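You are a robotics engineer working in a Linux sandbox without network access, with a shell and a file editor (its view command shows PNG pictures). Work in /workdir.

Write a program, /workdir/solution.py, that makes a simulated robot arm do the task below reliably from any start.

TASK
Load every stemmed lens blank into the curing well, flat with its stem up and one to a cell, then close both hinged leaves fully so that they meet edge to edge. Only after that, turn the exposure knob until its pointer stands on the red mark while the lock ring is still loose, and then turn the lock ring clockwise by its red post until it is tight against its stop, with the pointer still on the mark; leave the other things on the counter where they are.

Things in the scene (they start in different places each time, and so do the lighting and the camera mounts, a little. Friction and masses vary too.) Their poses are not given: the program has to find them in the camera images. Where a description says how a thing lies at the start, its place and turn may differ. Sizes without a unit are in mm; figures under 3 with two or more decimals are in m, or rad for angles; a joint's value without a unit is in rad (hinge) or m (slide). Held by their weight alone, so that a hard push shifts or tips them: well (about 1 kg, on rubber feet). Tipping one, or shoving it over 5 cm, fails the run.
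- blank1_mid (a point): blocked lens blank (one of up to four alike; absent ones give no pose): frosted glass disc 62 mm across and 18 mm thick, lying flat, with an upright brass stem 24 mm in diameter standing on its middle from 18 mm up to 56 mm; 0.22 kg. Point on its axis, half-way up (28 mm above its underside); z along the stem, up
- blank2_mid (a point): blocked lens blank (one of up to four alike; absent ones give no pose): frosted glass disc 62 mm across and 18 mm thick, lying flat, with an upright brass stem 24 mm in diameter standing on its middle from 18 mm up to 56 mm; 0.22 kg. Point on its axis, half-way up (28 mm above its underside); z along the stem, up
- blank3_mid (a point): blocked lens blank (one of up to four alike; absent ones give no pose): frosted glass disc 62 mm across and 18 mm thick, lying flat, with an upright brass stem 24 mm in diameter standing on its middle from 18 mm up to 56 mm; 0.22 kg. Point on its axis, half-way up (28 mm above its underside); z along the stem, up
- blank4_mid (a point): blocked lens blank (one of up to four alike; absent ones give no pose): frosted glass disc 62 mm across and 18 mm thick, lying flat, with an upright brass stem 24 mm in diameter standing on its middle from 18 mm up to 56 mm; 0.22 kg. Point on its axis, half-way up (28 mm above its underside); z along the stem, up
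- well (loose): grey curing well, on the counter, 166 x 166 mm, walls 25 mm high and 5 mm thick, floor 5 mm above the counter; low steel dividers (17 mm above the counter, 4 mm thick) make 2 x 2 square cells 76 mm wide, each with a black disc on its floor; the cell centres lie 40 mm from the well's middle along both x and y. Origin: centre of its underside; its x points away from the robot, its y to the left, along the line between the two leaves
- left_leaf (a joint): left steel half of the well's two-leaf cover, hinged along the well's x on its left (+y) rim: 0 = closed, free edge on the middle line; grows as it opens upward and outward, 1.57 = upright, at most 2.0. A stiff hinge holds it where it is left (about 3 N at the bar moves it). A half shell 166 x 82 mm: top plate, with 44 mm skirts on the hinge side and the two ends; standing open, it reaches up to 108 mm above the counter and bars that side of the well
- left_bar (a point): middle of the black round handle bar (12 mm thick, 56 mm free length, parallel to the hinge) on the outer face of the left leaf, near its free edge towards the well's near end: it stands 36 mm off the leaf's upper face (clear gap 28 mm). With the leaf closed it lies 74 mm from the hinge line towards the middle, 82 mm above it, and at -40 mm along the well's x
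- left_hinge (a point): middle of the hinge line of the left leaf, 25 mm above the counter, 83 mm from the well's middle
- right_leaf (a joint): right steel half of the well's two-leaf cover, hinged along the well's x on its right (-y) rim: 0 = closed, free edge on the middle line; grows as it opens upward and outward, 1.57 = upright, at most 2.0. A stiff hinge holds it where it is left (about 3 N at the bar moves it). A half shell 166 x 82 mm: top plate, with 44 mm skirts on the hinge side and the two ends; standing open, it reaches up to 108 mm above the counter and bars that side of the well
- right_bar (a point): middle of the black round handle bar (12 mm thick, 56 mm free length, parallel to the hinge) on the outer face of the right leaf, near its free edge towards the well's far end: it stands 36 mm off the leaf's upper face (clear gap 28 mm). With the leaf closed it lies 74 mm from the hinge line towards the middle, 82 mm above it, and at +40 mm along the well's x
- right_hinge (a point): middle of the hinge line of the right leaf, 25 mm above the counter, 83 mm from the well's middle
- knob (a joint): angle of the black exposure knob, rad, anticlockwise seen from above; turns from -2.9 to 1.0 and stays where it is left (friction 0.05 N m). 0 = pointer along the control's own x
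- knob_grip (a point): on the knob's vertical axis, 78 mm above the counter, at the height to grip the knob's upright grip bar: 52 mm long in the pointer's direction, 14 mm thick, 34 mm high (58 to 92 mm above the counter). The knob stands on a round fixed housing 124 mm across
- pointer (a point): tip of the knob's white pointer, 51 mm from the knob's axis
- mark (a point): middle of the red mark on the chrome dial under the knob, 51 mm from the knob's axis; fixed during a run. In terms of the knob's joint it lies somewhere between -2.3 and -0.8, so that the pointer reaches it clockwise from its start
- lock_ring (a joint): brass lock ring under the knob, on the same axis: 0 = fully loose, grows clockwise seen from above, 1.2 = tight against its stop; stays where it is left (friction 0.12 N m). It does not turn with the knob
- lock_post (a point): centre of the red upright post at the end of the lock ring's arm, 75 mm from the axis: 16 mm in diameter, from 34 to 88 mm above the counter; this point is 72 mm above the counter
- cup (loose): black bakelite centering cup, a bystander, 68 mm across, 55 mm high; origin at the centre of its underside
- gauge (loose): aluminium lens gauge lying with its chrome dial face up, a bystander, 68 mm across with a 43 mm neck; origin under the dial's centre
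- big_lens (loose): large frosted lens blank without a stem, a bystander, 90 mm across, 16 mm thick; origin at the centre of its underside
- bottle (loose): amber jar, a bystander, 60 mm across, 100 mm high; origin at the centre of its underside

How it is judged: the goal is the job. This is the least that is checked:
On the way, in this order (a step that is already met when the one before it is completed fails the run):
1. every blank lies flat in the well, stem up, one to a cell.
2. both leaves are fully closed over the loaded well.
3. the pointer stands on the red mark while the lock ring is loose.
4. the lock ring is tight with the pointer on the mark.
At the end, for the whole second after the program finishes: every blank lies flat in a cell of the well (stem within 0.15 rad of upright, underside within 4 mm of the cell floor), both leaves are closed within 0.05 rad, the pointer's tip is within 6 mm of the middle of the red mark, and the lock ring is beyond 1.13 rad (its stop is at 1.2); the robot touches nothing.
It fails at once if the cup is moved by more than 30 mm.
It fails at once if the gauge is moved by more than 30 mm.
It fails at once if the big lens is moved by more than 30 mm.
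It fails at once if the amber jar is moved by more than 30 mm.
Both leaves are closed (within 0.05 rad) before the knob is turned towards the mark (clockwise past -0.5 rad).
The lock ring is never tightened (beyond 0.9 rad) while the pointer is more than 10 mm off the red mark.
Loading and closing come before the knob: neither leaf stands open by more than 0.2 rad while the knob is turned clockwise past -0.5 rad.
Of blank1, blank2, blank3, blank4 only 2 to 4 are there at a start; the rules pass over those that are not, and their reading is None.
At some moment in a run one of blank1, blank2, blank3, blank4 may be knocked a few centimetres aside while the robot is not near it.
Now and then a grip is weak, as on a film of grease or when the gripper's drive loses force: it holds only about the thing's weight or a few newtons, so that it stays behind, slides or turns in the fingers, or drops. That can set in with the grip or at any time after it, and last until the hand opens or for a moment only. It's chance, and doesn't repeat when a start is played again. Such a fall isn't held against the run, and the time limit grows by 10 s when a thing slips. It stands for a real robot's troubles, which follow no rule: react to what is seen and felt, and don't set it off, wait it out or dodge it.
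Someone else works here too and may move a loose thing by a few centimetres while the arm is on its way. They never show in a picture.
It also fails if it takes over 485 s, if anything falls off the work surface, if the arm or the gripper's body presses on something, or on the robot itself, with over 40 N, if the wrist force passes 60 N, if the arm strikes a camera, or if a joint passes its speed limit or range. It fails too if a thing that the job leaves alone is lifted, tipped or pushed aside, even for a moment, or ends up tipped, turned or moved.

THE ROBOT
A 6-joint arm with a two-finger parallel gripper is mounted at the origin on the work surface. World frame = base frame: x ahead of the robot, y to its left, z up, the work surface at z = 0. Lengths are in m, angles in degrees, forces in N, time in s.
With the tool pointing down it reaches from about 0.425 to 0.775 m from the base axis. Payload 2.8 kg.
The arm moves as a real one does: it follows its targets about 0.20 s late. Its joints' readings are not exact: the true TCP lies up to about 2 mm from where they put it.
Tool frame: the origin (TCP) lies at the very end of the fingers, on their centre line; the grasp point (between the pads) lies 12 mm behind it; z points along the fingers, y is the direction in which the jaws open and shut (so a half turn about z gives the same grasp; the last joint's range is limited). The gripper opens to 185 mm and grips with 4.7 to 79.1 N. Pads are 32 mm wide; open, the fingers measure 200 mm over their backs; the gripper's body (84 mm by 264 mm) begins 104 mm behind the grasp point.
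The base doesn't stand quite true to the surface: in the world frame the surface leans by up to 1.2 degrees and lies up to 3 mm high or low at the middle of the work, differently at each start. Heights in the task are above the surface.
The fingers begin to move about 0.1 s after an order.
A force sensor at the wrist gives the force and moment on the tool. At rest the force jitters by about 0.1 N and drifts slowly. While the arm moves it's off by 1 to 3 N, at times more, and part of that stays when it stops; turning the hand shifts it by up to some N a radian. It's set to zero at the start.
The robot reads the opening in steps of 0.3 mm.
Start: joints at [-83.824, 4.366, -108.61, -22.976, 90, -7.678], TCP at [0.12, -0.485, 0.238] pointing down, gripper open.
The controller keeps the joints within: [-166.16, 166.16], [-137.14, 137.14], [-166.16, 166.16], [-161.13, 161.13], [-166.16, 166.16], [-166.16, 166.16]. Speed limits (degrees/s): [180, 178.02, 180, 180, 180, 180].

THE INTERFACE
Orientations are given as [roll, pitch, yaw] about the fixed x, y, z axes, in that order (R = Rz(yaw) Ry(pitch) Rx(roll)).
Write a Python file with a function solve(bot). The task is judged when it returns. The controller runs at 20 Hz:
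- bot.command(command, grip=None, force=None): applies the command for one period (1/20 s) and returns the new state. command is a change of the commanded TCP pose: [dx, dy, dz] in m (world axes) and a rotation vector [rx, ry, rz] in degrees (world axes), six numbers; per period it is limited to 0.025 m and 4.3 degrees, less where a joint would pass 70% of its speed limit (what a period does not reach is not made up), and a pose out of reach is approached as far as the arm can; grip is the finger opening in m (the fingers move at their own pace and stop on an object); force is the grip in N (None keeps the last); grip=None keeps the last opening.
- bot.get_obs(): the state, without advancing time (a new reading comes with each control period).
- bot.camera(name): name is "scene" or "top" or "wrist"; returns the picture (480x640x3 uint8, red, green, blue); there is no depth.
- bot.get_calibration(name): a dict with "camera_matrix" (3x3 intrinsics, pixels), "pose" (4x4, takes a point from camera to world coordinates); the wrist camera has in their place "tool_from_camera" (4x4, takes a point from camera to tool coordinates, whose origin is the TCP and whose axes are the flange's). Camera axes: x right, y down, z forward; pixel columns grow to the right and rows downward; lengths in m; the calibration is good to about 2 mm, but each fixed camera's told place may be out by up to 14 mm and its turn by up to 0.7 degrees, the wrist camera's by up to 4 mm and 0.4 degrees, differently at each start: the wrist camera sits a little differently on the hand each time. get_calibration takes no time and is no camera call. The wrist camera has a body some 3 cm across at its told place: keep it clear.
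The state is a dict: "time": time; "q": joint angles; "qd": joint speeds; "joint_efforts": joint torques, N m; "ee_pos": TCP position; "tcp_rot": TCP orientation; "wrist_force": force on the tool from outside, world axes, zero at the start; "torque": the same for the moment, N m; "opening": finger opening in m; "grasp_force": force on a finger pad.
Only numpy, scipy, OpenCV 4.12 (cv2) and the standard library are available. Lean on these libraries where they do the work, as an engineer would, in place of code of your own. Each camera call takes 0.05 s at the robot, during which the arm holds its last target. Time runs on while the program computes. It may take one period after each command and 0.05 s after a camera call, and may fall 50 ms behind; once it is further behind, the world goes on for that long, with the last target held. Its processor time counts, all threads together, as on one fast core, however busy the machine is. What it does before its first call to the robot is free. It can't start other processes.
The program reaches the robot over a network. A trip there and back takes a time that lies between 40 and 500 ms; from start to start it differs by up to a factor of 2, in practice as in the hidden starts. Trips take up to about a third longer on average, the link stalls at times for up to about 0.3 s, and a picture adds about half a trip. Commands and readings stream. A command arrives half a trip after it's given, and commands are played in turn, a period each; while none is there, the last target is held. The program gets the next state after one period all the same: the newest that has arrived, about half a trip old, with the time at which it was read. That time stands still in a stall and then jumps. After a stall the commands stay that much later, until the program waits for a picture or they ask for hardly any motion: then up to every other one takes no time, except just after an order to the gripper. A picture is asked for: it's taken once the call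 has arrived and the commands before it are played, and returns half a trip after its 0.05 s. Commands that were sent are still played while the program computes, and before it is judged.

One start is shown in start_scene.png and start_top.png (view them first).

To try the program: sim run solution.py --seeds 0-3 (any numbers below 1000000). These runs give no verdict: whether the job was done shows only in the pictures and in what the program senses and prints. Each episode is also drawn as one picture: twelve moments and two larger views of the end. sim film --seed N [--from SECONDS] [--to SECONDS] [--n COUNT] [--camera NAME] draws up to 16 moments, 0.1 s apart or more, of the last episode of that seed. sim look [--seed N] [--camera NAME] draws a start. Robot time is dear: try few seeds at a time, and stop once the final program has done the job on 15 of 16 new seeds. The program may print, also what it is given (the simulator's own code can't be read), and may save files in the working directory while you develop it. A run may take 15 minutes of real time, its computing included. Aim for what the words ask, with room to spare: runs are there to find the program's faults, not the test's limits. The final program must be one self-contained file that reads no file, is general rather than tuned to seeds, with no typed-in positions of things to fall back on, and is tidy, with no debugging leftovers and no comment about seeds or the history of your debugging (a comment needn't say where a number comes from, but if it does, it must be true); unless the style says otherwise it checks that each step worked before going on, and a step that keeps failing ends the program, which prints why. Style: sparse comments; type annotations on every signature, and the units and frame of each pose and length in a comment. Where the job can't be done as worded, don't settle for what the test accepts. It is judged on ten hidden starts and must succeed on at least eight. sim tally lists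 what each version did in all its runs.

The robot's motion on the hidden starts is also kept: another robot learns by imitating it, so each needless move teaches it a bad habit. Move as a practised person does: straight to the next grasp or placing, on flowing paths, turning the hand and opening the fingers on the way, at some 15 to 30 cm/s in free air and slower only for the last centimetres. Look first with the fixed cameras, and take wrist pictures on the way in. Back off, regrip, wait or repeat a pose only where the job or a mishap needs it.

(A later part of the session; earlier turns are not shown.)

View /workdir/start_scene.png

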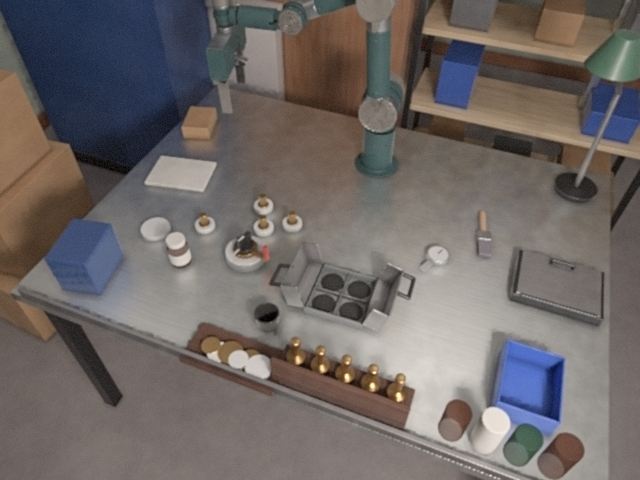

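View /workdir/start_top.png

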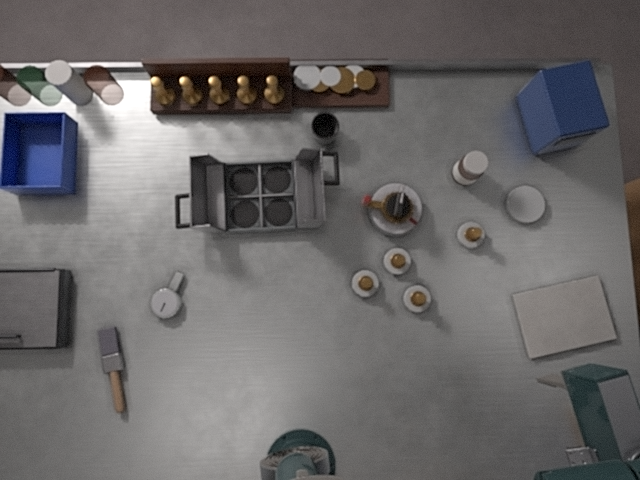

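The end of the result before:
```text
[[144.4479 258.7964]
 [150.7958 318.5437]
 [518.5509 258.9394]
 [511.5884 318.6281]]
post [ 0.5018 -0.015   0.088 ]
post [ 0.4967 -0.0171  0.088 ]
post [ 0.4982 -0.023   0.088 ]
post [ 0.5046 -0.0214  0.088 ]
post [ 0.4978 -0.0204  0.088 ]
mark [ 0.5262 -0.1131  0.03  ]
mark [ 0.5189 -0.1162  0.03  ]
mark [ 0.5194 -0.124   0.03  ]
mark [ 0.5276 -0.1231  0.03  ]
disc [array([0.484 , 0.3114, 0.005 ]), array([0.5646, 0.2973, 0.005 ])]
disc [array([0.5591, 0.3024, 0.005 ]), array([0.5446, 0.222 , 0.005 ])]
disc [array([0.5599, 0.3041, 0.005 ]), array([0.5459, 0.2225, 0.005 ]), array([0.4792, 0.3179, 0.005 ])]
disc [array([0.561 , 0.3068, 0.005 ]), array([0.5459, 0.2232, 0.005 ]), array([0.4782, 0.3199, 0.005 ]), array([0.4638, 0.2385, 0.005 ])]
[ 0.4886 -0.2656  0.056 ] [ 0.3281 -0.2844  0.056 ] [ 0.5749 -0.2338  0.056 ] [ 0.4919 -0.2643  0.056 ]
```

```bash
cd /workdir; cat > cal2.py <<'E'
from cal import *
def circ(c,r,n=40,a0=0,a1=2*np.pi):
    a=np.linspace(a0,a1,n,endpoint=False);return np.array(c)+r*np.c_[np.cos(a),np.sin(a),0*a],np.c_[-np.sin(a),np.cos(a),0*a]
def seg(a,b,n=12):
    a=np.array(a,float);b=np.array(b,float);t=(np.arange(n)[:,None]+.5)/n;return a+t*(b-a),np.tile((b-a)/np.linalg.norm(b-a),(n,1))
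def chans(im):
    f=cv2.GaussianBlur(im.astype(np.float32),(0,0),0.8);r,g,b=f[...,0],f[...,1],f[...,2];s=r+g+b+30
    return {'g':f.mean(2),'red':300*(r-g)/s,'br':300*(g-b)/s+150*(r-g)/s}
C=[chans(w[2]) for w in W]
names='tx ty tz rx ry rz f k1 kx ky kz px py pr b1x b1y b1z sr wx wy wz wa dr dz dialr dialz baser basez kpr'.split()
x0=dict(tx=.005,ty=-.002,tz=0,rx=0,ry=0,rz=0,f=1,k1=0,kx=.555,ky=-.076,kz=0,px=.5,py=-.0195,pr=.008,b1x=.4925,b1y=-.2685,b1z=0,sr=.012,wx=.5165,wy=.268,wz=0,wa=-.175,dr=.033,dz=0,dialr=.06,dialz=.03,baser=.027,basez=.058,kpr=0)
def hand(uv,o):
    u,v=uv.T;h=o/2*442/.21
    d=np.abs(u-327);return (v>398)|((v>262)&(d>h-8)&(d<h+22+(v-262)*.62))|(u<5)|(u>634)|(v<5)
def feats(p):
    F=[]
    for i in (2,3,4,5,9):
        F.append((i,'red',1,circ([p['px'],p['py'],p['kz']+.088],p['pr']),'post'))
        F.append((i,'br',-1,circ([p['kx'],p['ky'],p['kz']+p['basez']],p['baser']),'base'))
        F.append((i,'g',1,circ([p['kx'],p['ky'],p['kz']+p['dialz']],p['dialr'],80),'dial'))
    for i in (1,3,4): F.append((i,'g',1,circ([p['b1x'],p['b1y'],p['b1z']+.018],p['sr']+.019),'blank'))
    c,s=np.cos(p['wa']),np.sin(p['wa'])
    for i in (6,7,8,9):
        for a in(-.04,.04):
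            for b in(-.04,.04): F.append((i,'g',-1,circ([p['wx']+c*a-s*b,p['wy']+s*a+c*b,p['wz']+.005],p['dr']),'disc'))
    return F
def cam(p,i):
    T=TC.copy();T[:3,3]+=[p['tx'],p['ty'],p['tz']];T[:3,:3]=R.from_rotvec([p['rx'],p['ry'],p['rz']]).as_matrix()@T[:3,:3]
    k=K.copy();k[0,0]*=p['f'];return tool(W[i][3])@T,k
def P(p,i,X): T,k=cam(p,i);return proj(T,X,k,p['k1'])
import sys
def run(free,p):
  for rad in (9,6,4,3,2,2):
    M=[]
    for i,ch,pol,(X,t),nm in feats(p):
        uv=P(p,i,X);d=P(p,i,X+1e-3*t)-uv;d/=np.linalg.norm(d,axis=1)[:,None];n=np.c_[d[:,1],-d[:,0]]
        s=np.arange(-rad-1,rad+1.01,.25);q=uv[:,None]+n[:,None]*s[None,:,None]
        pr=map_coordinates(C[i][ch],[q[...,1],q[...,0]],order=1,mode='nearest');g=pol*(pr[:,8:]-pr[:,:-8]);k=g.argmax(1)
        ok=(g.max(1)>8)&(k>0)&(k<g.shape[1]-1)&~hand(uv,W[i][3]['opening'])
        M.append((uv+n*s[4:-4][k][:,None],n,ok))
    def res(x,parts=False):
        pp=dict(p,**dict(zip(free,x)));r=[((P(pp,f[0],f[3][0])-m[0])*m[1]).sum(1)[m[2]] for f,m in zip(feats(pp),M)]
        return r if parts else np.concatenate(r)
    r=least_squares(res,[p[k] for k in free],loss='cauchy',f_scale=.6,x_scale='jac');p=dict(p,**dict(zip(free,r.x)))
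  print(r.cost,len(r.fun),np.median(np.abs(r.fun)),{k:round(float(p[k]),4) for k in free})
  return p
base='tx ty rx ry rz kx ky kz px py pr b1x b1y b1z sr wx wy wz wa dr dialr dialz baser basez'.split()
p=run(base,x0);p2=run(base+['k1'],p);p3=run(base+['k1','f'],p2)
pickle.dump((p,p2,p3),open('data/ba.pkl','wb'))
out=[cv2.resize(w[2][...,::-1],None,fx=2,fy=2,interpolation=cv2.INTER_CUBIC) for w in W]
for i,ch,pol,(X,t),nm in feats(p2):
    for u in P(p2,i,X): cv2.circle(out[i],tuple(np.round(u*2+.5).astype(int).tolist()),1,(0,255,0),-1)
cv2.imwrite('m.png',np.vstack([np.hstack([out[3][:720,320:],out[4][200:920,320:]]),np.hstack([out[8][:720,:960],out[9][100:820,320:]])]))
for pp in (p,p2):
    T,k=cam(pp,0);T=np.linalg.inv(tool(W[0][3]))@T;o=W[0][3]['opening']/2
    print(proj(T,np.array([[.015,-o,0],[-.015,-o,0],[.015,o,0],[-.015,o,0]]),k,pp['k1']))
E
python3 cal2.py
```

View /workdir/m.png

```text
99.16685388970696 1168 0.2581178634683229 {'tx': 0.0034, 'ty': -0.0029, 'rx': -0.0073, 'ry': 0.0019, 'rz': 0.005, 'kx': 0.5504, 'ky': -0.0755, 'kz': 0.0009, 'px': 0.5018, 'py': -0.0194, 'pr': 0.0074, 'b1x': 0.4919, 'b1y': -0.2661, 'b1z': -0.0012, 'sr': 0.0115, 'wx': 0.5175, 'wy': 0.2691, 'wz': 0.0062, 'wa': -0.1748, 'dr': 0.0339, 'dialr': 0.0598, 'dialz': 0.033, 'baser': 0.028, 'basez': 0.0555}
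99.5667980631913 1166 0.26098479074287056 {'tx': 0.0034, 'ty': -0.0028, 'rx': -0.007, 'ry': 0.0022, 'rz': 0.0048, 'kx': 0.5503, 'ky': -0.0755, 'kz': 0.0007, 'px': 0.5018, 'py': -0.0194, 'pr': 0.0074, 'b1x': 0.492, 'b1y': -0.266, 'b1z': -0.0015, 'sr': 0.0115, 'wx': 0.5175, 'wy': 0.2691, 'wz': 0.0059, 'wa': -0.1747, 'dr': 0.0339, 'dialr': 0.0599, 'dialz': 0.0329, 'baser': 0.028, 'basez': 0.0555, 'k1': 0.0028}
97.93913292345674 1169 0.26712452444643375 {'tx': 0.004, 'ty': -0.0027, 'rx': -0.0068, 'ry': 0.0026, 'rz': 0.005, 'kx': 0.5503, 'ky': -0.0756, 'kz': -0.0021, 'px': 0.5018, 'py': -0.0194, 'pr': 0.0075, 'b1x': 0.4921, 'b1y': -0.266, 'b1z': -0.0044, 'sr': 0.0115, 'wx': 0.5175, 'wy': 0.2691, 'wz': 0.0026, 'wa': -0.1746, 'dr': 0.0339, 'dialr': 0.0599, 'dialz': 0.0327, 'baser': 0.0274, 'basez': 0.057, 'k1': 0.0031, 'f': 1.0091}
[[148.3535 269.327 ]
 [154.4224 325.0181]
 [520.4864 266.8451]
 [514.2625 322.3065]]
[[148.2302 269.3663]
 [154.2761 325.0952]
 [520.5863 266.9727]
 [514.3676 322.4834]]
```

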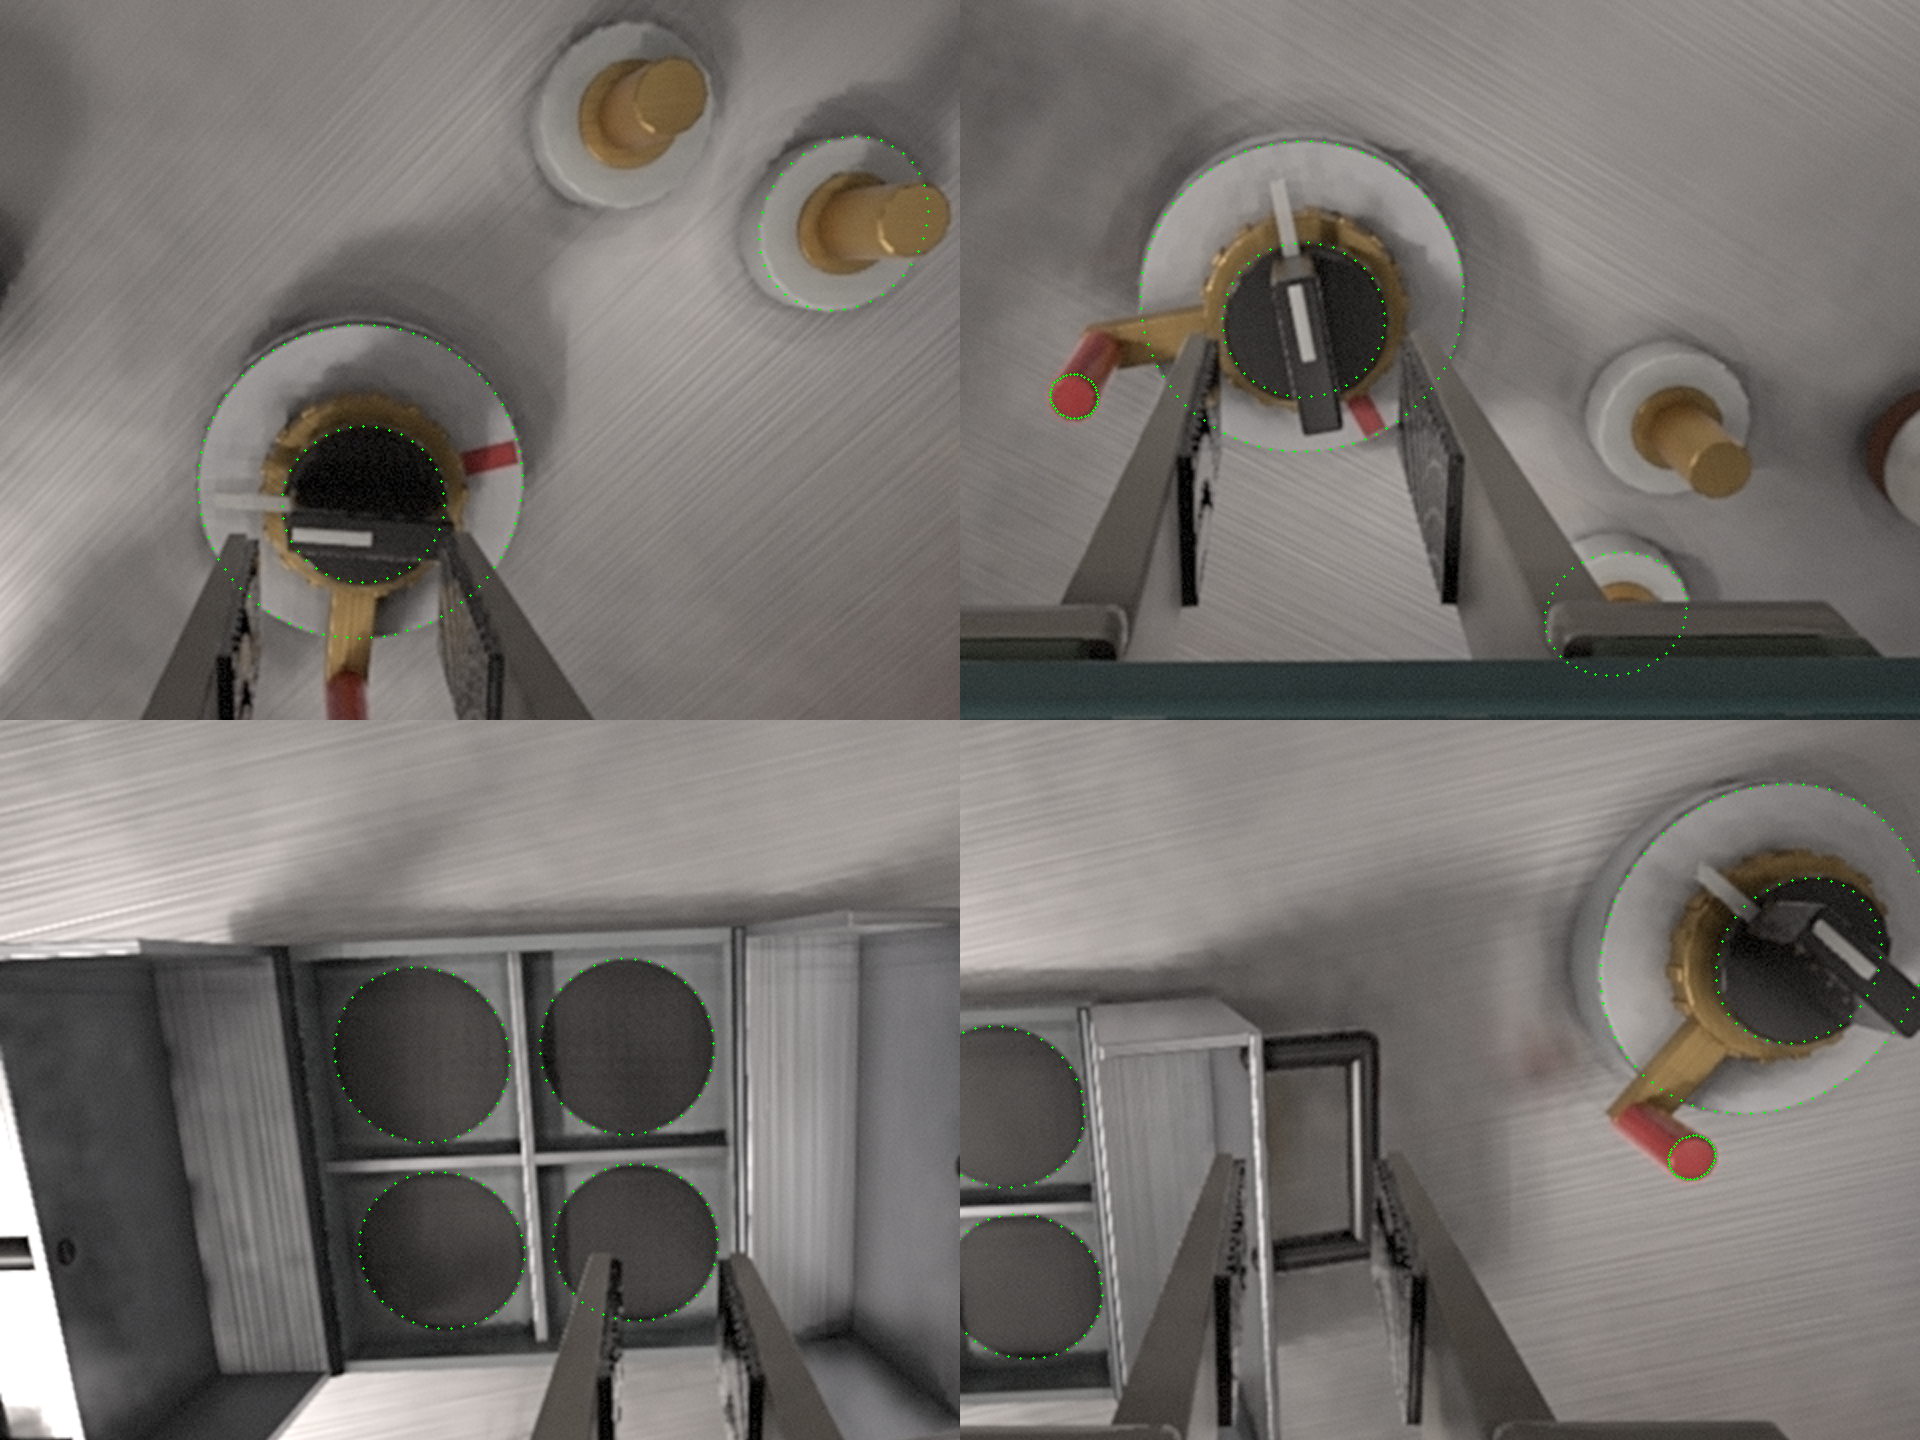

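```bash
cd /workdir; mkdir -p tops; time (for s in $(seq 6 41); do f=$(sim look --seed $s --camera top | awk '{print $2}'); cp $f tops/$s.png; done); for i in 1 2 3 4 5 6; do cp pics/look_$i.png tops/$((i-1)).png; done
cat > cal3.py <<'E'
from cal import *
p=pickle.load(open('data/ba.pkl','rb'))[0]
T=TC.copy();T[:3,3]+=[p['tx'],p['ty'],p['tz']];T[:3,:3]=R.from_rotvec([p['rx'],p['ry'],p['rz']]).as_matrix()@T[:3,:3]
def tri(obs):
    r=least_squares(lambda X:np.concatenate([proj(tool(W[i][3])@T,X[None])[0]-np.array(uv) for i,uv in obs.items()]),[.55,-.07,.05])
    d=r.x-[p['kx'],p['ky'],p['kz']];return np.round([np.hypot(*d[:2])*1e3,np.degrees(np.arctan2(d[1],d[0])),d[2]*1e3,np.abs(r.fun).max()],1)
a=lambda x,y:(230+x/4-.375,140+y/4-.375);b=lambda x,y:(190+(x-960)/4-.375,155+y/4-.375);c=lambda x,y:(400+x/4-.375,70+(y-720)/4-.375)
print('ptr tip',tri({2:a(332,675),4:b(1475,142),9:c(520,940)}))
print('stripe out',tri({2:a(383,605),4:b(1511,351),9:c(755,1050)}))
print('stripe in',tri({2:a(432,463),4:b(1540,503),9:c(865,1143)}))
print('mark out',tri({2:a(430,46),4:b(1670,645)}))
print('ring', tri({2:a(425,177),9:c(455,1150)}))
for uv in [(133.4,267.6),(0,358.4)]:
    d=T[:3,:3]@np.linalg.solve(K,[*uv,1]);print(T[:3,3]+d*(.016-T[0,3])/d[0])
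for uv in [(264.5,447-190+0),(192,398)]:
    d=T[:3,:3]@np.linalg.solve(K,[*uv,1]);print(T[:3,3]+d*(.016-T[0,3])/d[0],W[1][3]['opening']/2)
E
python3 cal3.py;python3 -c "
import cv2,numpy as np
im=[cv2.imread(f'tops/{i}.png')[60:400,40:580] for i in range(6,22)]
cv2.imwrite('m.png',np.vstack([np.hstack(im[i*4:i*4+4]) for i in range(4)]))"
```

View /workdir/m.png

```text
ptr tip [50.3 40.2 60.8  0.8]
stripe out [23.2 38.7 93.4  1. ]
stripe in [  1.2 -85.3  93.1   1.2]
mark out [  59.3 -121.5   32.8    0.2]
ring [  23.4 -144.4  -84.9    5.1]
[ 0.016  -0.0996 -0.0002]
[ 0.016  -0.1045 -0.087 ]
[ 0.016  -0.0369  0.0163] 0.027456
[ 0.016  -0.0405 -0.1079] 0.027456

real	1m34.065s
user	0m1.663s
sys	0m0.458s
```

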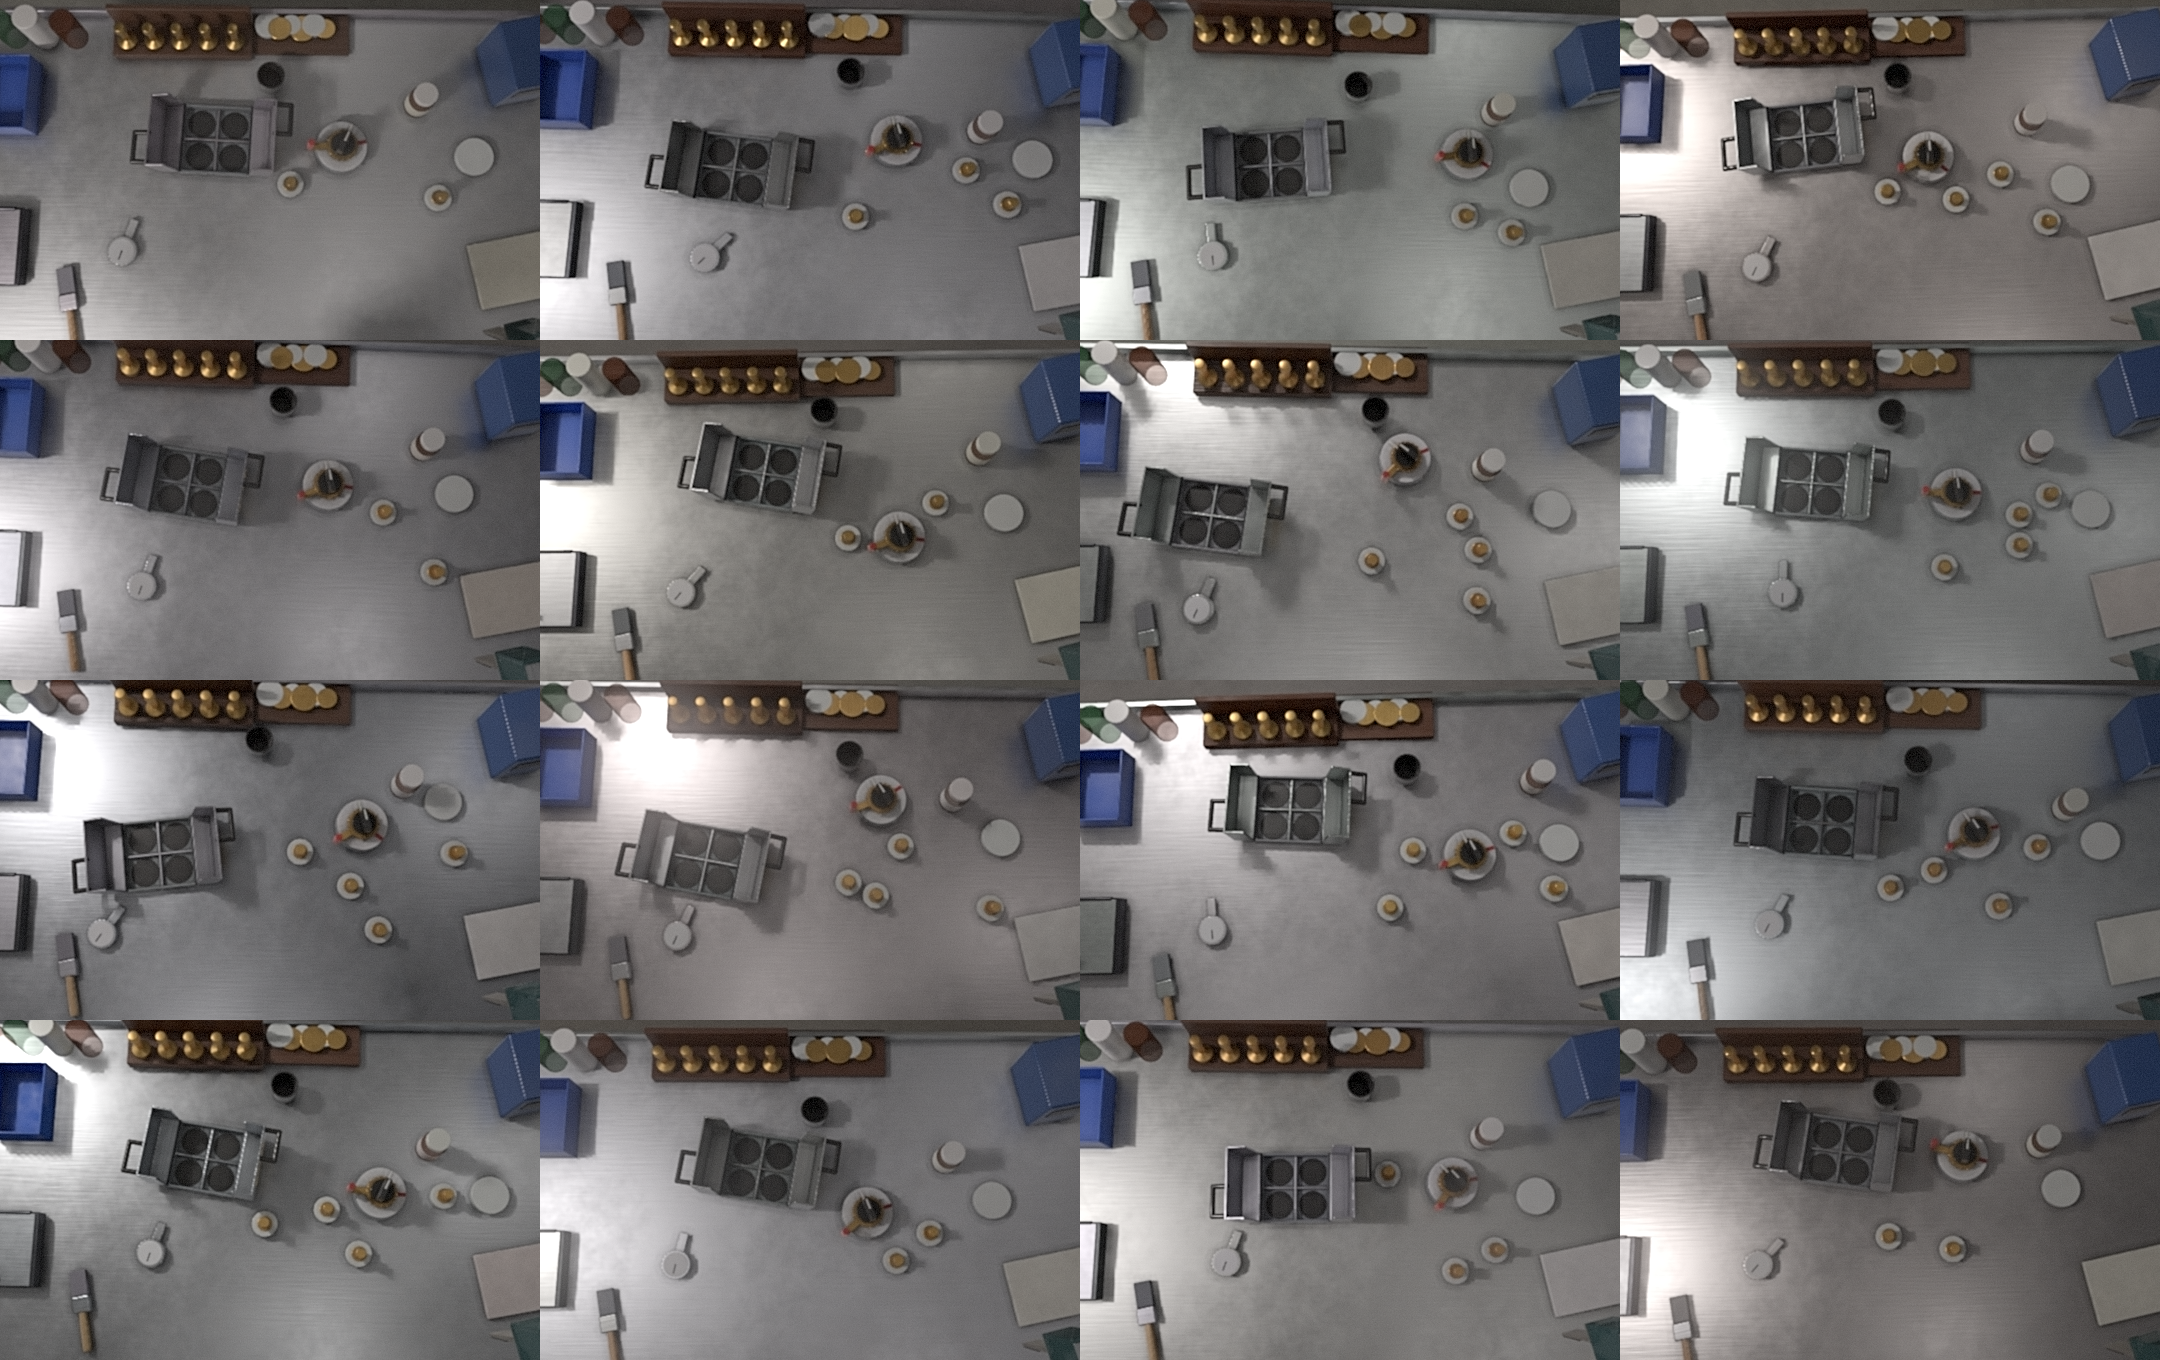

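```bash
cd /workdir; cat > part1.py <<'E'
"""Load the lens blanks into the curing well, close its leaves, set the knob and lock it.

Lengths are in m, angles in rad, forces in N, and poses in the world (base) frame, unless a
comment says otherwise. Things are found with the top camera and then measured on the way in
with the wrist camera, by fitting their edges to the picture.
"""
from collections.abc import Callable, Iterable, Sequence
from typing import Any, NamedTuple

import cv2
import numpy as np
from scipy.ndimage import gaussian_filter1d
from scipy.optimize import least_squares
from scipy.spatial.transform import Rotation

Array = np.ndarray
Numbers = Sequence[float] | Array
State = dict[str, Any]

# Blank frame (m): origin at the centre of the underside, z along the stem.
DISC_R, DISC_H = 0.031, 0.018
FLANGE_R, FLANGE_H = 0.018, 0.021
STEM_R, STEM_H = 0.012, 0.056

# Well frame (m): origin at the centre of the underside, x away from the robot, y to the left.
WELL_HALF, WALL_H, FLOOR_H, DIVIDER_H, CELL_DISC_R = 0.083, 0.025, 0.005, 0.017, 0.034
CELLS = np.array([[-0.04, -0.04], [0.04, -0.04], [-0.04, 0.04], [0.04, 0.04]])
LEFT, RIGHT = 1, -1

# Leaf frame (m): origin mid-hinge; when closed, y runs towards the well's middle and z up.
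LEAF_W, LEAF_H = 0.082, 0.046
BAR_X, BAR_Y, BAR_Z, BAR_R = 0.040, 0.074, 0.082, 0.006

# Control frame (m): origin on the counter, on the knob's axis, z up.
DIAL_R, DIAL_H = 0.060, 0.033
HUB_R, HUB_H = 0.028, 0.057
MARK_R, POINTER_H, STRIPE_H = 0.051, 0.061, 0.093
POST_ARM, POST_R, POST_H = 0.075, 0.008, 0.088
RING_TRAVEL = 1.2  # rad

REACH = (0.425, 0.775)  # m from the base axis

GREY, BRASS, RED = range(3)
UP = np.array([0.0, 0.0, 1.0])


class Failure(Exception):
    """A step that cannot be completed."""


# ---------------------------------------------------------------- geometry

def frame(origin: Numbers, turn: Array | None = None) -> Array:
    """4x4 transform from an origin (m) and a 3x3 rotation, both in the parent frame."""
    matrix = np.eye(4)
    matrix[:3, 3] = origin
    if turn is not None:
        matrix[:3, :3] = turn
    return matrix


def rot(x: float = 0.0, y: float = 0.0, z: float = 0.0) -> Array:
    return cv2.Rodrigues(np.array([x, y, z], float))[0]


def apply(matrix: Array, points: Numbers) -> Array:
    return np.asarray(points) @ matrix[:3, :3].T + matrix[:3, 3]


def heading(angle: float) -> Array:
    return np.array([np.cos(angle), np.sin(angle), 0.0])


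def wrap(angle: float) -> float:
    return (angle + np.pi) % (2 * np.pi) - np.pi


def gap(a: Numbers, b: Numbers) -> float:
    """Horizontal distance (m) between two world points."""
    return float(np.hypot(a[0] - b[0], a[1] - b[1]))


# ---------------------------------------------------------------- edge models
# An edge model has one row per sample: point (m), unit tangent, image channel, polarity.
# Polarity +1 means that the channel is higher left of the tangent, seen from above; 0 either.

def rows(points: Array, tangents: Array, channel: int, polarity: int) -> Array:
    edges = np.empty((len(points), 8))
    edges[:, :3], edges[:, 3:6], edges[:, 6:] = points, tangents, (channel, polarity)
    return edges


def circle(centre: Numbers, radius: float, channel: int, polarity: int, count: int = 32) -> Array:
    angles = np.arange(count) * 2 * np.pi / count
    spokes = np.column_stack([np.cos(angles), np.sin(angles), np.zeros(count)])
    return rows(centre + radius * spokes, spokes[:, [1, 0, 2]] * (-1, 1, 0), channel, polarity)


def line(start: Numbers, end: Numbers, channel: int, polarity: int, count: int = 10) -> Array:
    span = np.subtract(end, start)
    points = start + (np.arange(count)[:, None] + 0.5) / count * span
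    return rows(points, span / np.linalg.norm(span), channel, polarity)


def strip(start: Numbers, end: Numbers, side: Numbers, channel: int, polarity: int,
          count: int = 10) -> Array:
    """Both edges of a strip; side (m) leads from its middle to its left edge."""
    return np.vstack([line(np.subtract(start, side), np.subtract(end, side), channel, polarity, count),
                      line(np.add(end, side), np.add(start, side), channel, polarity, count)])


def rod(start: Array, end: Array, radius: float, eye: Array, channel: int, polarity: int,
        count: int = 8) -> Array:
    """Outline of a cylinder seen from eye; all in one frame (m)."""
    side = np.cross(eye - start, end - start)
    return strip(start, end, side * radius / np.linalg.norm(side), channel, polarity, count)


def placed(matrix: Array, edges: Array) -> Array:
    return np.hstack([apply(matrix, edges[:, :3]), edges[:, 3:6] @ matrix[:3, :3].T, edges[:, 6:]])


def cylinder_points(matrix: Array, radius: float, low: float, high: float) -> Array:
    """World points (m) on both rims of a cylinder on the z axis of a frame."""
    rims = [circle((0, 0, z), radius, GREY, 0, 16)[:, :3] for z in (low, high)]
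    return apply(matrix, np.vstack(rims))


# ---------------------------------------------------------------- pictures

class Fit(NamedTuple):
    values: Array
    sigma: Array
    support: float  # share of the visible edge samples that lie on an edge in the picture


class View:
    """A picture with its camera; pose takes camera points to the world (m)."""

    NOISE = 1.0  # px, of one edge sample
    MIN_SLOPE = 2.5  # channel units per px

    def __init__(self, picture: Array, matrix: Array, pose: Array) -> None:
        self.matrix, self.pose, self.eye = matrix, pose, pose[:3, 3]
        colour = cv2.GaussianBlur(picture.astype(np.float32), (0, 0), 0.9)
        usual = np.median(colour[40:400:8, ::8].reshape(-1, 3), axis=0)
        red, green, blue = cv2.split(colour * (usual.mean() / usual))
        total = red + green + blue + 40
        self.channels = [80 * np.log(total),
                         400 * np.minimum(green - blue, 3 * (red - green) + 10) / total,
                         250 * (red - green - np.abs(green - blue)) / total]
        self.slopes = np.array([[cv2.Sobel(channel, -1, *order, scale=1 / 8) for order in ((1, 0), (0, 1))]
                                for channel in self.channels]).transpose(0, 2, 3, 1)
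        self.clear = np.zeros(picture.shape[:2], np.uint8)
        self.clear[3:-3, 3:-3] = 1

    def project(self, points: Array) -> Array:
        """Pixels of world points (m)."""
        rays = (points - self.eye) @ (self.matrix @ self.pose[:3, :3].T).T
        return rays[..., :2] / rays[..., 2:]

    def at_height(self, pixel: Numbers, height: float) -> Array:
        """World point (m) seen at a pixel, given its z."""
        ray = self.pose[:3, :3] @ np.linalg.solve(self.matrix, [*pixel, 1.0])
        return self.eye + ray * (height - self.eye[2]) / ray[2]

    def outline(self, points: Array) -> Array:
        return cv2.convexHull(np.round(self.project(points)).astype(np.int32))

    def hide(self, points: Array) -> None:
        """Ignore what lies behind the convex body with these world corners (m)."""
        hull = self.outline(points)
        cv2.fillConvexPoly(self.clear, hull, 0)
        cv2.polylines(self.clear, [hull], True, 0, 5)

    def indices(self, pixels: Array) -> tuple[Array, Array]:
        height, width = self.clear.shape
        return (np.clip(pixels[..., 1] + 0.5, 0, height - 1).astype(int),
                np.clip(pixels[..., 0] + 0.5, 0, width - 1).astype(int))

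    def sees(self, points: Array) -> Array:
        return self.clear[self.indices(self.project(points))] > 0

    def value(self, channel: int, points: Array) -> Array:
        return self.channels[channel][self.indices(self.project(points))]

    def normals(self, edges: Array) -> Array:
        along = self.project(edges[:, :3] + 1e-3 * edges[:, 3:6]) - self.project(edges[:, :3])
        return along[:, ::-1] * (1, -1) / np.linalg.norm(along, axis=1, keepdims=True)

    def match(self, edges: Array, shifts: Array = np.zeros((1, 3))) -> Array:
        """How well a world edge model fits at each world shift (m), from -1 to 1."""
        row, column = self.indices(self.project(edges[:, :3] + shifts[:, None]))
        slope = self.slopes[edges[:, 6].astype(int), row, column]
        across = np.einsum("spk,pk->sp", slope, self.normals(edges))
        across /= np.hypot(slope[..., 0], slope[..., 1]) + self.MIN_SLOPE
        score = np.where(edges[:, 7] == 0, across ** 2, across * np.abs(across) * edges[:, 7])
        return (score * self.clear[row, column]).mean(axis=1)

    def snap(self, edges: Array, reach: float) -> tuple[Array, Array, Array]:
        """For each sample: the pixel of the best edge within reach (px), the normal, and whether one was found."""
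        pixels, normals = self.project(edges[:, :3]), self.normals(edges)
        steps = np.arange(-reach - 1, reach + 1.01, 0.25)
        probes = (pixels[:, None] + steps[:, None] * normals[:, None]).astype(np.float32)
        profiles = np.array([cv2.remap(channel, probes, None, cv2.INTER_LINEAR, borderMode=cv2.BORDER_REPLICATE)
                             for channel in self.channels])[edges[:, 6].astype(int), np.arange(len(edges))]
        slope, steps = (profiles[:, 8:] - profiles[:, :-8]) / 2, steps[4:-4]
        slope = np.where(edges[:, 7:] == 0, np.abs(slope), slope * edges[:, 7:])
        peak = (slope[:, 1:-1] >= slope[:, :-2]) & (slope[:, 1:-1] > slope[:, 2:]) & (slope[:, 1:-1] > self.MIN_SLOPE)
        merit = peak * np.abs(slope[:, 1:-1]) ** 0.5 * np.exp(-(steps[1:-1] / reach) ** 2)
        found = pixels + steps[1:-1][merit.argmax(axis=1), None] * normals
        return found, normals, peak.any(axis=1) & (self.clear[self.indices(found)] > 0)

    def fit(self, model: Callable[[Array], Array], guess: Numbers, sigma: Numbers,
            reaches: Sequence[float] = (6, 3, 2)) -> Fit:
        """Fit a model's parameters, taking guess and sigma as their prior."""
        guess, sigma = np.asarray(guess, float), np.asarray(sigma, float)
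        offset = np.zeros(len(guess))
        for reach in reaches:
            edges = model(guess + offset * sigma)
            found, normals, valid = self.snap(edges, reach)
            pixels = self.project(edges[:, :3])
            error = ((pixels - found) * normals).sum(axis=1)[valid]
            nudged = [self.project(model(guess + (offset + nudge) * sigma)[:, :3]) - pixels
                      for nudge in 0.01 * np.eye(len(guess))]
            rates = (np.array(nudged) * normals).sum(axis=2).T[valid] / 0.01
            system = np.vstack([rates / self.NOISE, np.eye(len(guess))])
            misfit = np.concatenate([error / self.NOISE, offset])
            step = least_squares(linear_misfit, np.zeros(len(guess)), linear_rates, loss="cauchy",
                                 f_scale=reach / 3, args=(system, misfit), max_nfev=15)
            offset = offset + step.x
        on_edge = np.abs(step.fun[:len(error)]) < 1.0
        spread = sigma * np.sqrt(np.diag(np.linalg.inv(system.T @ system)))
        return Fit(guess + offset * sigma, spread, on_edge.sum() / max(self.sees(edges[:, :3]).sum(), 20))

    def brass_spots(self) -> list[tuple[Array, float]]:
        """World centre (m) and area (m2) of each patch of brass, taken to lie at stem height."""
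        mask = cv2.morphologyEx((self.channels[BRASS] > 28).astype(np.uint8) & self.clear,
                                cv2.MORPH_OPEN, np.ones((3, 3), np.uint8))
        _, _, stats, centres = cv2.connectedComponentsWithStats(mask)
        pixel_area = ((self.eye[2] - 0.035) / self.matrix[0, 0]) ** 2
        return [(self.at_height(centre, 0.035), area * pixel_area)
                for centre, area in zip(centres[1:], stats[1:, cv2.CC_STAT_AREA])]


def linear_misfit(step: Array, system: Array, misfit: Array) -> Array:
    return system @ step + misfit


def linear_rates(step: Array, system: Array, misfit: Array) -> Array:
    return system.copy()


def grid(half_x: float, half_y: float, step: float) -> Array:
    """Horizontal world shifts (m) about zero."""
    x, y = np.meshgrid(np.arange(-half_x, half_x + 1e-9, step), np.arange(-half_y, half_y + 1e-9, step))
    return np.column_stack([x.ravel(), y.ravel(), np.zeros(x.size)])


def best(candidates: Iterable[float], score: Callable[[float], Any]) -> float:
    return float(max(candidates, key=score))


def calibrate_wrist(picture: Array, matrix: Array, told: Array, opening: float) -> Array:
    """Correct the told tool_from_camera transform by the outline of the open pads (opening in m)."""
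    view = View(cv2.morphologyEx(picture, cv2.MORPH_OPEN, np.ones((7, 7), np.uint8)), matrix, told)
    # Tool frame (m): tip edge and rear edge of each pad's face.
    pads = np.vstack([line(start, end, GREY, -side, 20) for side in (LEFT, RIGHT) for start, end in (
        ((0.013, side * opening / 2, 0), (-0.014, side * opening / 2, 0)),
        ((-0.0155, side * opening / 2, -0.002), (-0.0155, side * opening / 2, -0.045)))])
    pads[:, 7] *= -1

    def error(values: Array) -> Array:
        return frame(values[:3], rot(z=values[3]))

    def model(values: Array) -> Array:
        return placed(error(values), pads)

    shifts = np.vstack([grid(0.007, 0.007, 0.0005) + z * UP for z in np.arange(-0.006, 0.0061, 0.002)])
    fit = view.fit(model, [*shifts[view.match(pads, shifts).argmax()], 0], [0.003, 0.003, 0.003, 0.004], (3, 2))
    if fit.support < 0.5:
        raise Failure("the wrist camera does not show the finger pads")
    return np.linalg.inv(error(fit.values)) @ told


# ---------------------------------------------------------------- things

class Counter:
    """The counter's plane in the world frame, refined by the heights of the things on it."""

    MIDDLE = np.array([0.55, 0.0])  # world x, y (m) about which the plane is written

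    def __init__(self) -> None:
        self.plane = np.zeros(3)  # height (m) at MIDDLE, slopes along x and y
        self.covariance = np.diag([0.003, 0.012, 0.012]) ** 2

    def basis(self, point: Numbers) -> Array:
        return np.array([1.0, *(point[:2] - self.MIDDLE)])

    def height(self, point: Numbers) -> float:
        return float(self.basis(point) @ self.plane)

    def doubt(self, point: Numbers) -> float:
        return float(np.sqrt(self.basis(point) @ self.covariance @ self.basis(point) + 0.001 ** 2))

    def lean(self) -> Array:
        return rot(self.plane[2], -self.plane[1])

    def add(self, point: Numbers, sigma: float) -> None:
        """Take in a world point (m) on the counter whose height is good to sigma (m)."""
        basis = self.basis(point)
        gain = self.covariance @ basis / (basis @ self.covariance @ basis + sigma ** 2)
        self.plane = self.plane + gain * (point[2] - self.height(point))
        self.covariance = self.covariance - np.outer(gain, basis @ self.covariance)


def blank_edges(pose: Array, eye: Array) -> Array:
    """World edges of a blank with this world pose, seen from eye (m)."""
    rims = np.vstack([circle((0, 0, DISC_H), DISC_R - 0.0005, GREY, 1, 40),
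                      circle((0, 0, FLANGE_H - 0.001), FLANGE_R, BRASS, 1),
                      circle((0, 0, STEM_H), STEM_R, BRASS, 1, 24)])
    return np.vstack([placed(pose, rims),
                      rod(*apply(pose, [(0, 0, 0.036), (0, 0, STEM_H)]), STEM_R, eye, BRASS, 1, 4)])


class Well:
    """Pose of the well: world x, y, z (m), yaw, then the left and right leaf's angle."""

    BODY = np.vstack(
        [strip((x, 0, DIVIDER_H), (x + 0.07, 0, DIVIDER_H), (0, 0.002, 0), GREY, 1, 7) for x in (-0.074, 0.004)]
        + [strip((0, y, DIVIDER_H), (0, y + 0.07, DIVIDER_H), (-0.002, 0, 0), GREY, 1, 7) for y in (-0.074, 0.004)]
        + [line((x, -0.075, WALL_H), (x, 0.075, WALL_H), GREY, 0, 12) for x in (-WELL_HALF, 0.078, WELL_HALF)])
    DISCS = [circle((*cell, FLOOR_H), CELL_DISC_R, GREY, -1) for cell in CELLS]

    def __init__(self, values: Numbers, counter: Counter) -> None:
        self.values, self.counter = np.array(values, float), counter
        self.yaw = float(self.values[3])
        self.pose = frame(self.values[:3], counter.lean() @ rot(z=self.yaw))

    def angle(self, side: int) -> float:
        return float(self.values[4 if side == LEFT else 5])

    def leaf_pose(self, side: int, angle: float) -> Array:
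        turn = rot(z=np.pi if side == LEFT else 0.0) @ rot(x=angle)
        return self.pose @ frame((0, side * WELL_HALF, WALL_H), turn)

    def bar(self, side: int, angle: float) -> Array:
        """World middle (m) of a leaf's bar at a leaf angle."""
        return apply(self.leaf_pose(side, angle), (BAR_X, BAR_Y, BAR_Z))

    def cell(self, index: int) -> Array:
        """World centre (m) of a cell's floor."""
        return apply(self.pose, (*CELLS[index], FLOOR_H))

    def cell_of(self, blank: Array) -> int | None:
        """The cell in which a blank with this world pose lies flat, if any."""
        for index in range(len(CELLS)):
            floor = self.cell(index)
            if gap(blank[:3, 3], floor) < 0.011 and blank[:3, 2] @ UP > np.cos(0.12):
                return index
        return None

    def leaf_edges(self, side: int, angle: float, eye: Array) -> Array:
        pose = self.leaf_pose(side, angle)
        handle = [rod(*apply(pose, ends), BAR_R, eye, GREY, -1, count) for ends, count in (
            ([(0.012, BAR_Y, BAR_Z), (0.068, BAR_Y, BAR_Z)], 12),
            ([(0.006, BAR_Y, 0.056), (0.006, BAR_Y, 0.076)], 4),
            ([(0.074, BAR_Y, 0.056), (0.074, BAR_Y, 0.076)], 4))]
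        return np.vstack([*handle, placed(pose, SHELL_OPEN if self.angle(side) > 0.8 else SHELL_SHUT)])

    def edges(self, eye: Array, empty: Iterable[int], like: "Well") -> Array:
        return np.zeros(0)


SHELL_OPEN = np.vstack(
    [line((-WELL_HALF, LEAF_W, LEAF_H - 0.001), (WELL_HALF, LEAF_W, LEAF_H - 0.001), GREY, 0, 16)]
    + [line((x, LEAF_W, 0), (x, LEAF_W, LEAF_H), GREY, 0, 6) for x in (-WELL_HALF, WELL_HALF)]
    + [line((x, 0.005, 0), (x, LEAF_W, 0), GREY, 0, 6) for x in (-WELL_HALF, WELL_HALF)])
SHELL_SHUT = SHELL_OPEN
E
cat > t1.py <<'E'
from part1 import *
import pickle,time
np.set_printoptions(precision=4,suppress=True,linewidth=200)
cal,shots,log=pickle.load(open('data/p1.pkl','rb'));W=[s for s in shots if s[1]=='wrist']
K=cal['wrist']['camera_matrix'];TC=cal['wrist']['tool_from_camera']
t=time.time();T=calibrate_wrist(W[0][2],K,TC,W[0][3]['opening']);print(time.time()-t,T[:3,3]-TC[:3,3],Rotation.from_matrix(T[:3,:3]@TC[:3,:3].T).as_rotvec())
def tool(o): return frame(o['ee_pos'],Rotation.from_euler('xyz',o['tcp_rot'],degrees=True).as_matrix())
def draw(im,v,e):
    for u,p in zip(v.project(e[:,:3]),e[:,7]): cv2.circle(im,tuple(np.round(u*2+.5).astype(int).tolist()),1,(0,255,0) if p else (0,0,255),-1)
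outs=[]
for i in (6,7,8,9):
    v=View(W[i][2],K,tool(W[i][3])@T);c=Counter()
    def model(x):
        w=Well(x,c);return np.vstack([placed(w.pose,np.vstack([w.BODY]+w.DISCS))]+[w.leaf_edges(s,w.angle(s),v.eye) for s in (1,-1)])
    x=[.5175,.269,.005,-.175,1.8,1.8];w=Well(x,c)
    for j,s in ((4,1),(5,-1)): x[j]=best(np.arange(1.3,2.05,.015),lambda a:v.match(w.leaf_edges(s,a,v.eye))[0])
    t=time.time();f=v.fit(model,x,[.01,.01,.005,.05,.1,.1]);print(time.time()-t,x[4:],f)
    im=cv2.resize(W[i][2][...,::-1],None,fx=2,fy=2,interpolation=cv2.INTER_CUBIC);draw(im,v,model(f.values));outs.append(im[:860])
cv2.imwrite('m.png',np.vstack([np.hstack(outs[:2]),np.hstack(outs[2:])]))
for i in (1,2,3,4,5):
    v=View(W[i][2],K,tool(W[i][3])@T)
    for p,a in v.brass_spots():
        f=v.fit(lambda x:blank_edges(frame(x),v.eye),[p[0],p[1],0],[.01,.01,.01]);print(i,round(a*1e6),f)
E
python3 t1.py
```

```text
Traceback (most recent call last):
  File "/workdir/t1.py", line 6, in <module>
    t=time.time();T=calibrate_wrist(W[0][2],K,TC,W[0][3]['opening']);print(time.time()-t,T[:3,3]-TC[:3,3],Rotation.from_matrix(T[:3,:3]@TC[:3,:3].T).as_rotvec())
                    ~~~~~~~~~~~~~~~^^^^^^^^^^^^^^^^^^^^^^^^^^^^^^^^^
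  File "/workdir/part1.py", line 282, in calibrate_wrist
    raise Failure("the wrist camera does not show the finger pads")
part1.Failure: the wrist camera does not show the finger pads
```

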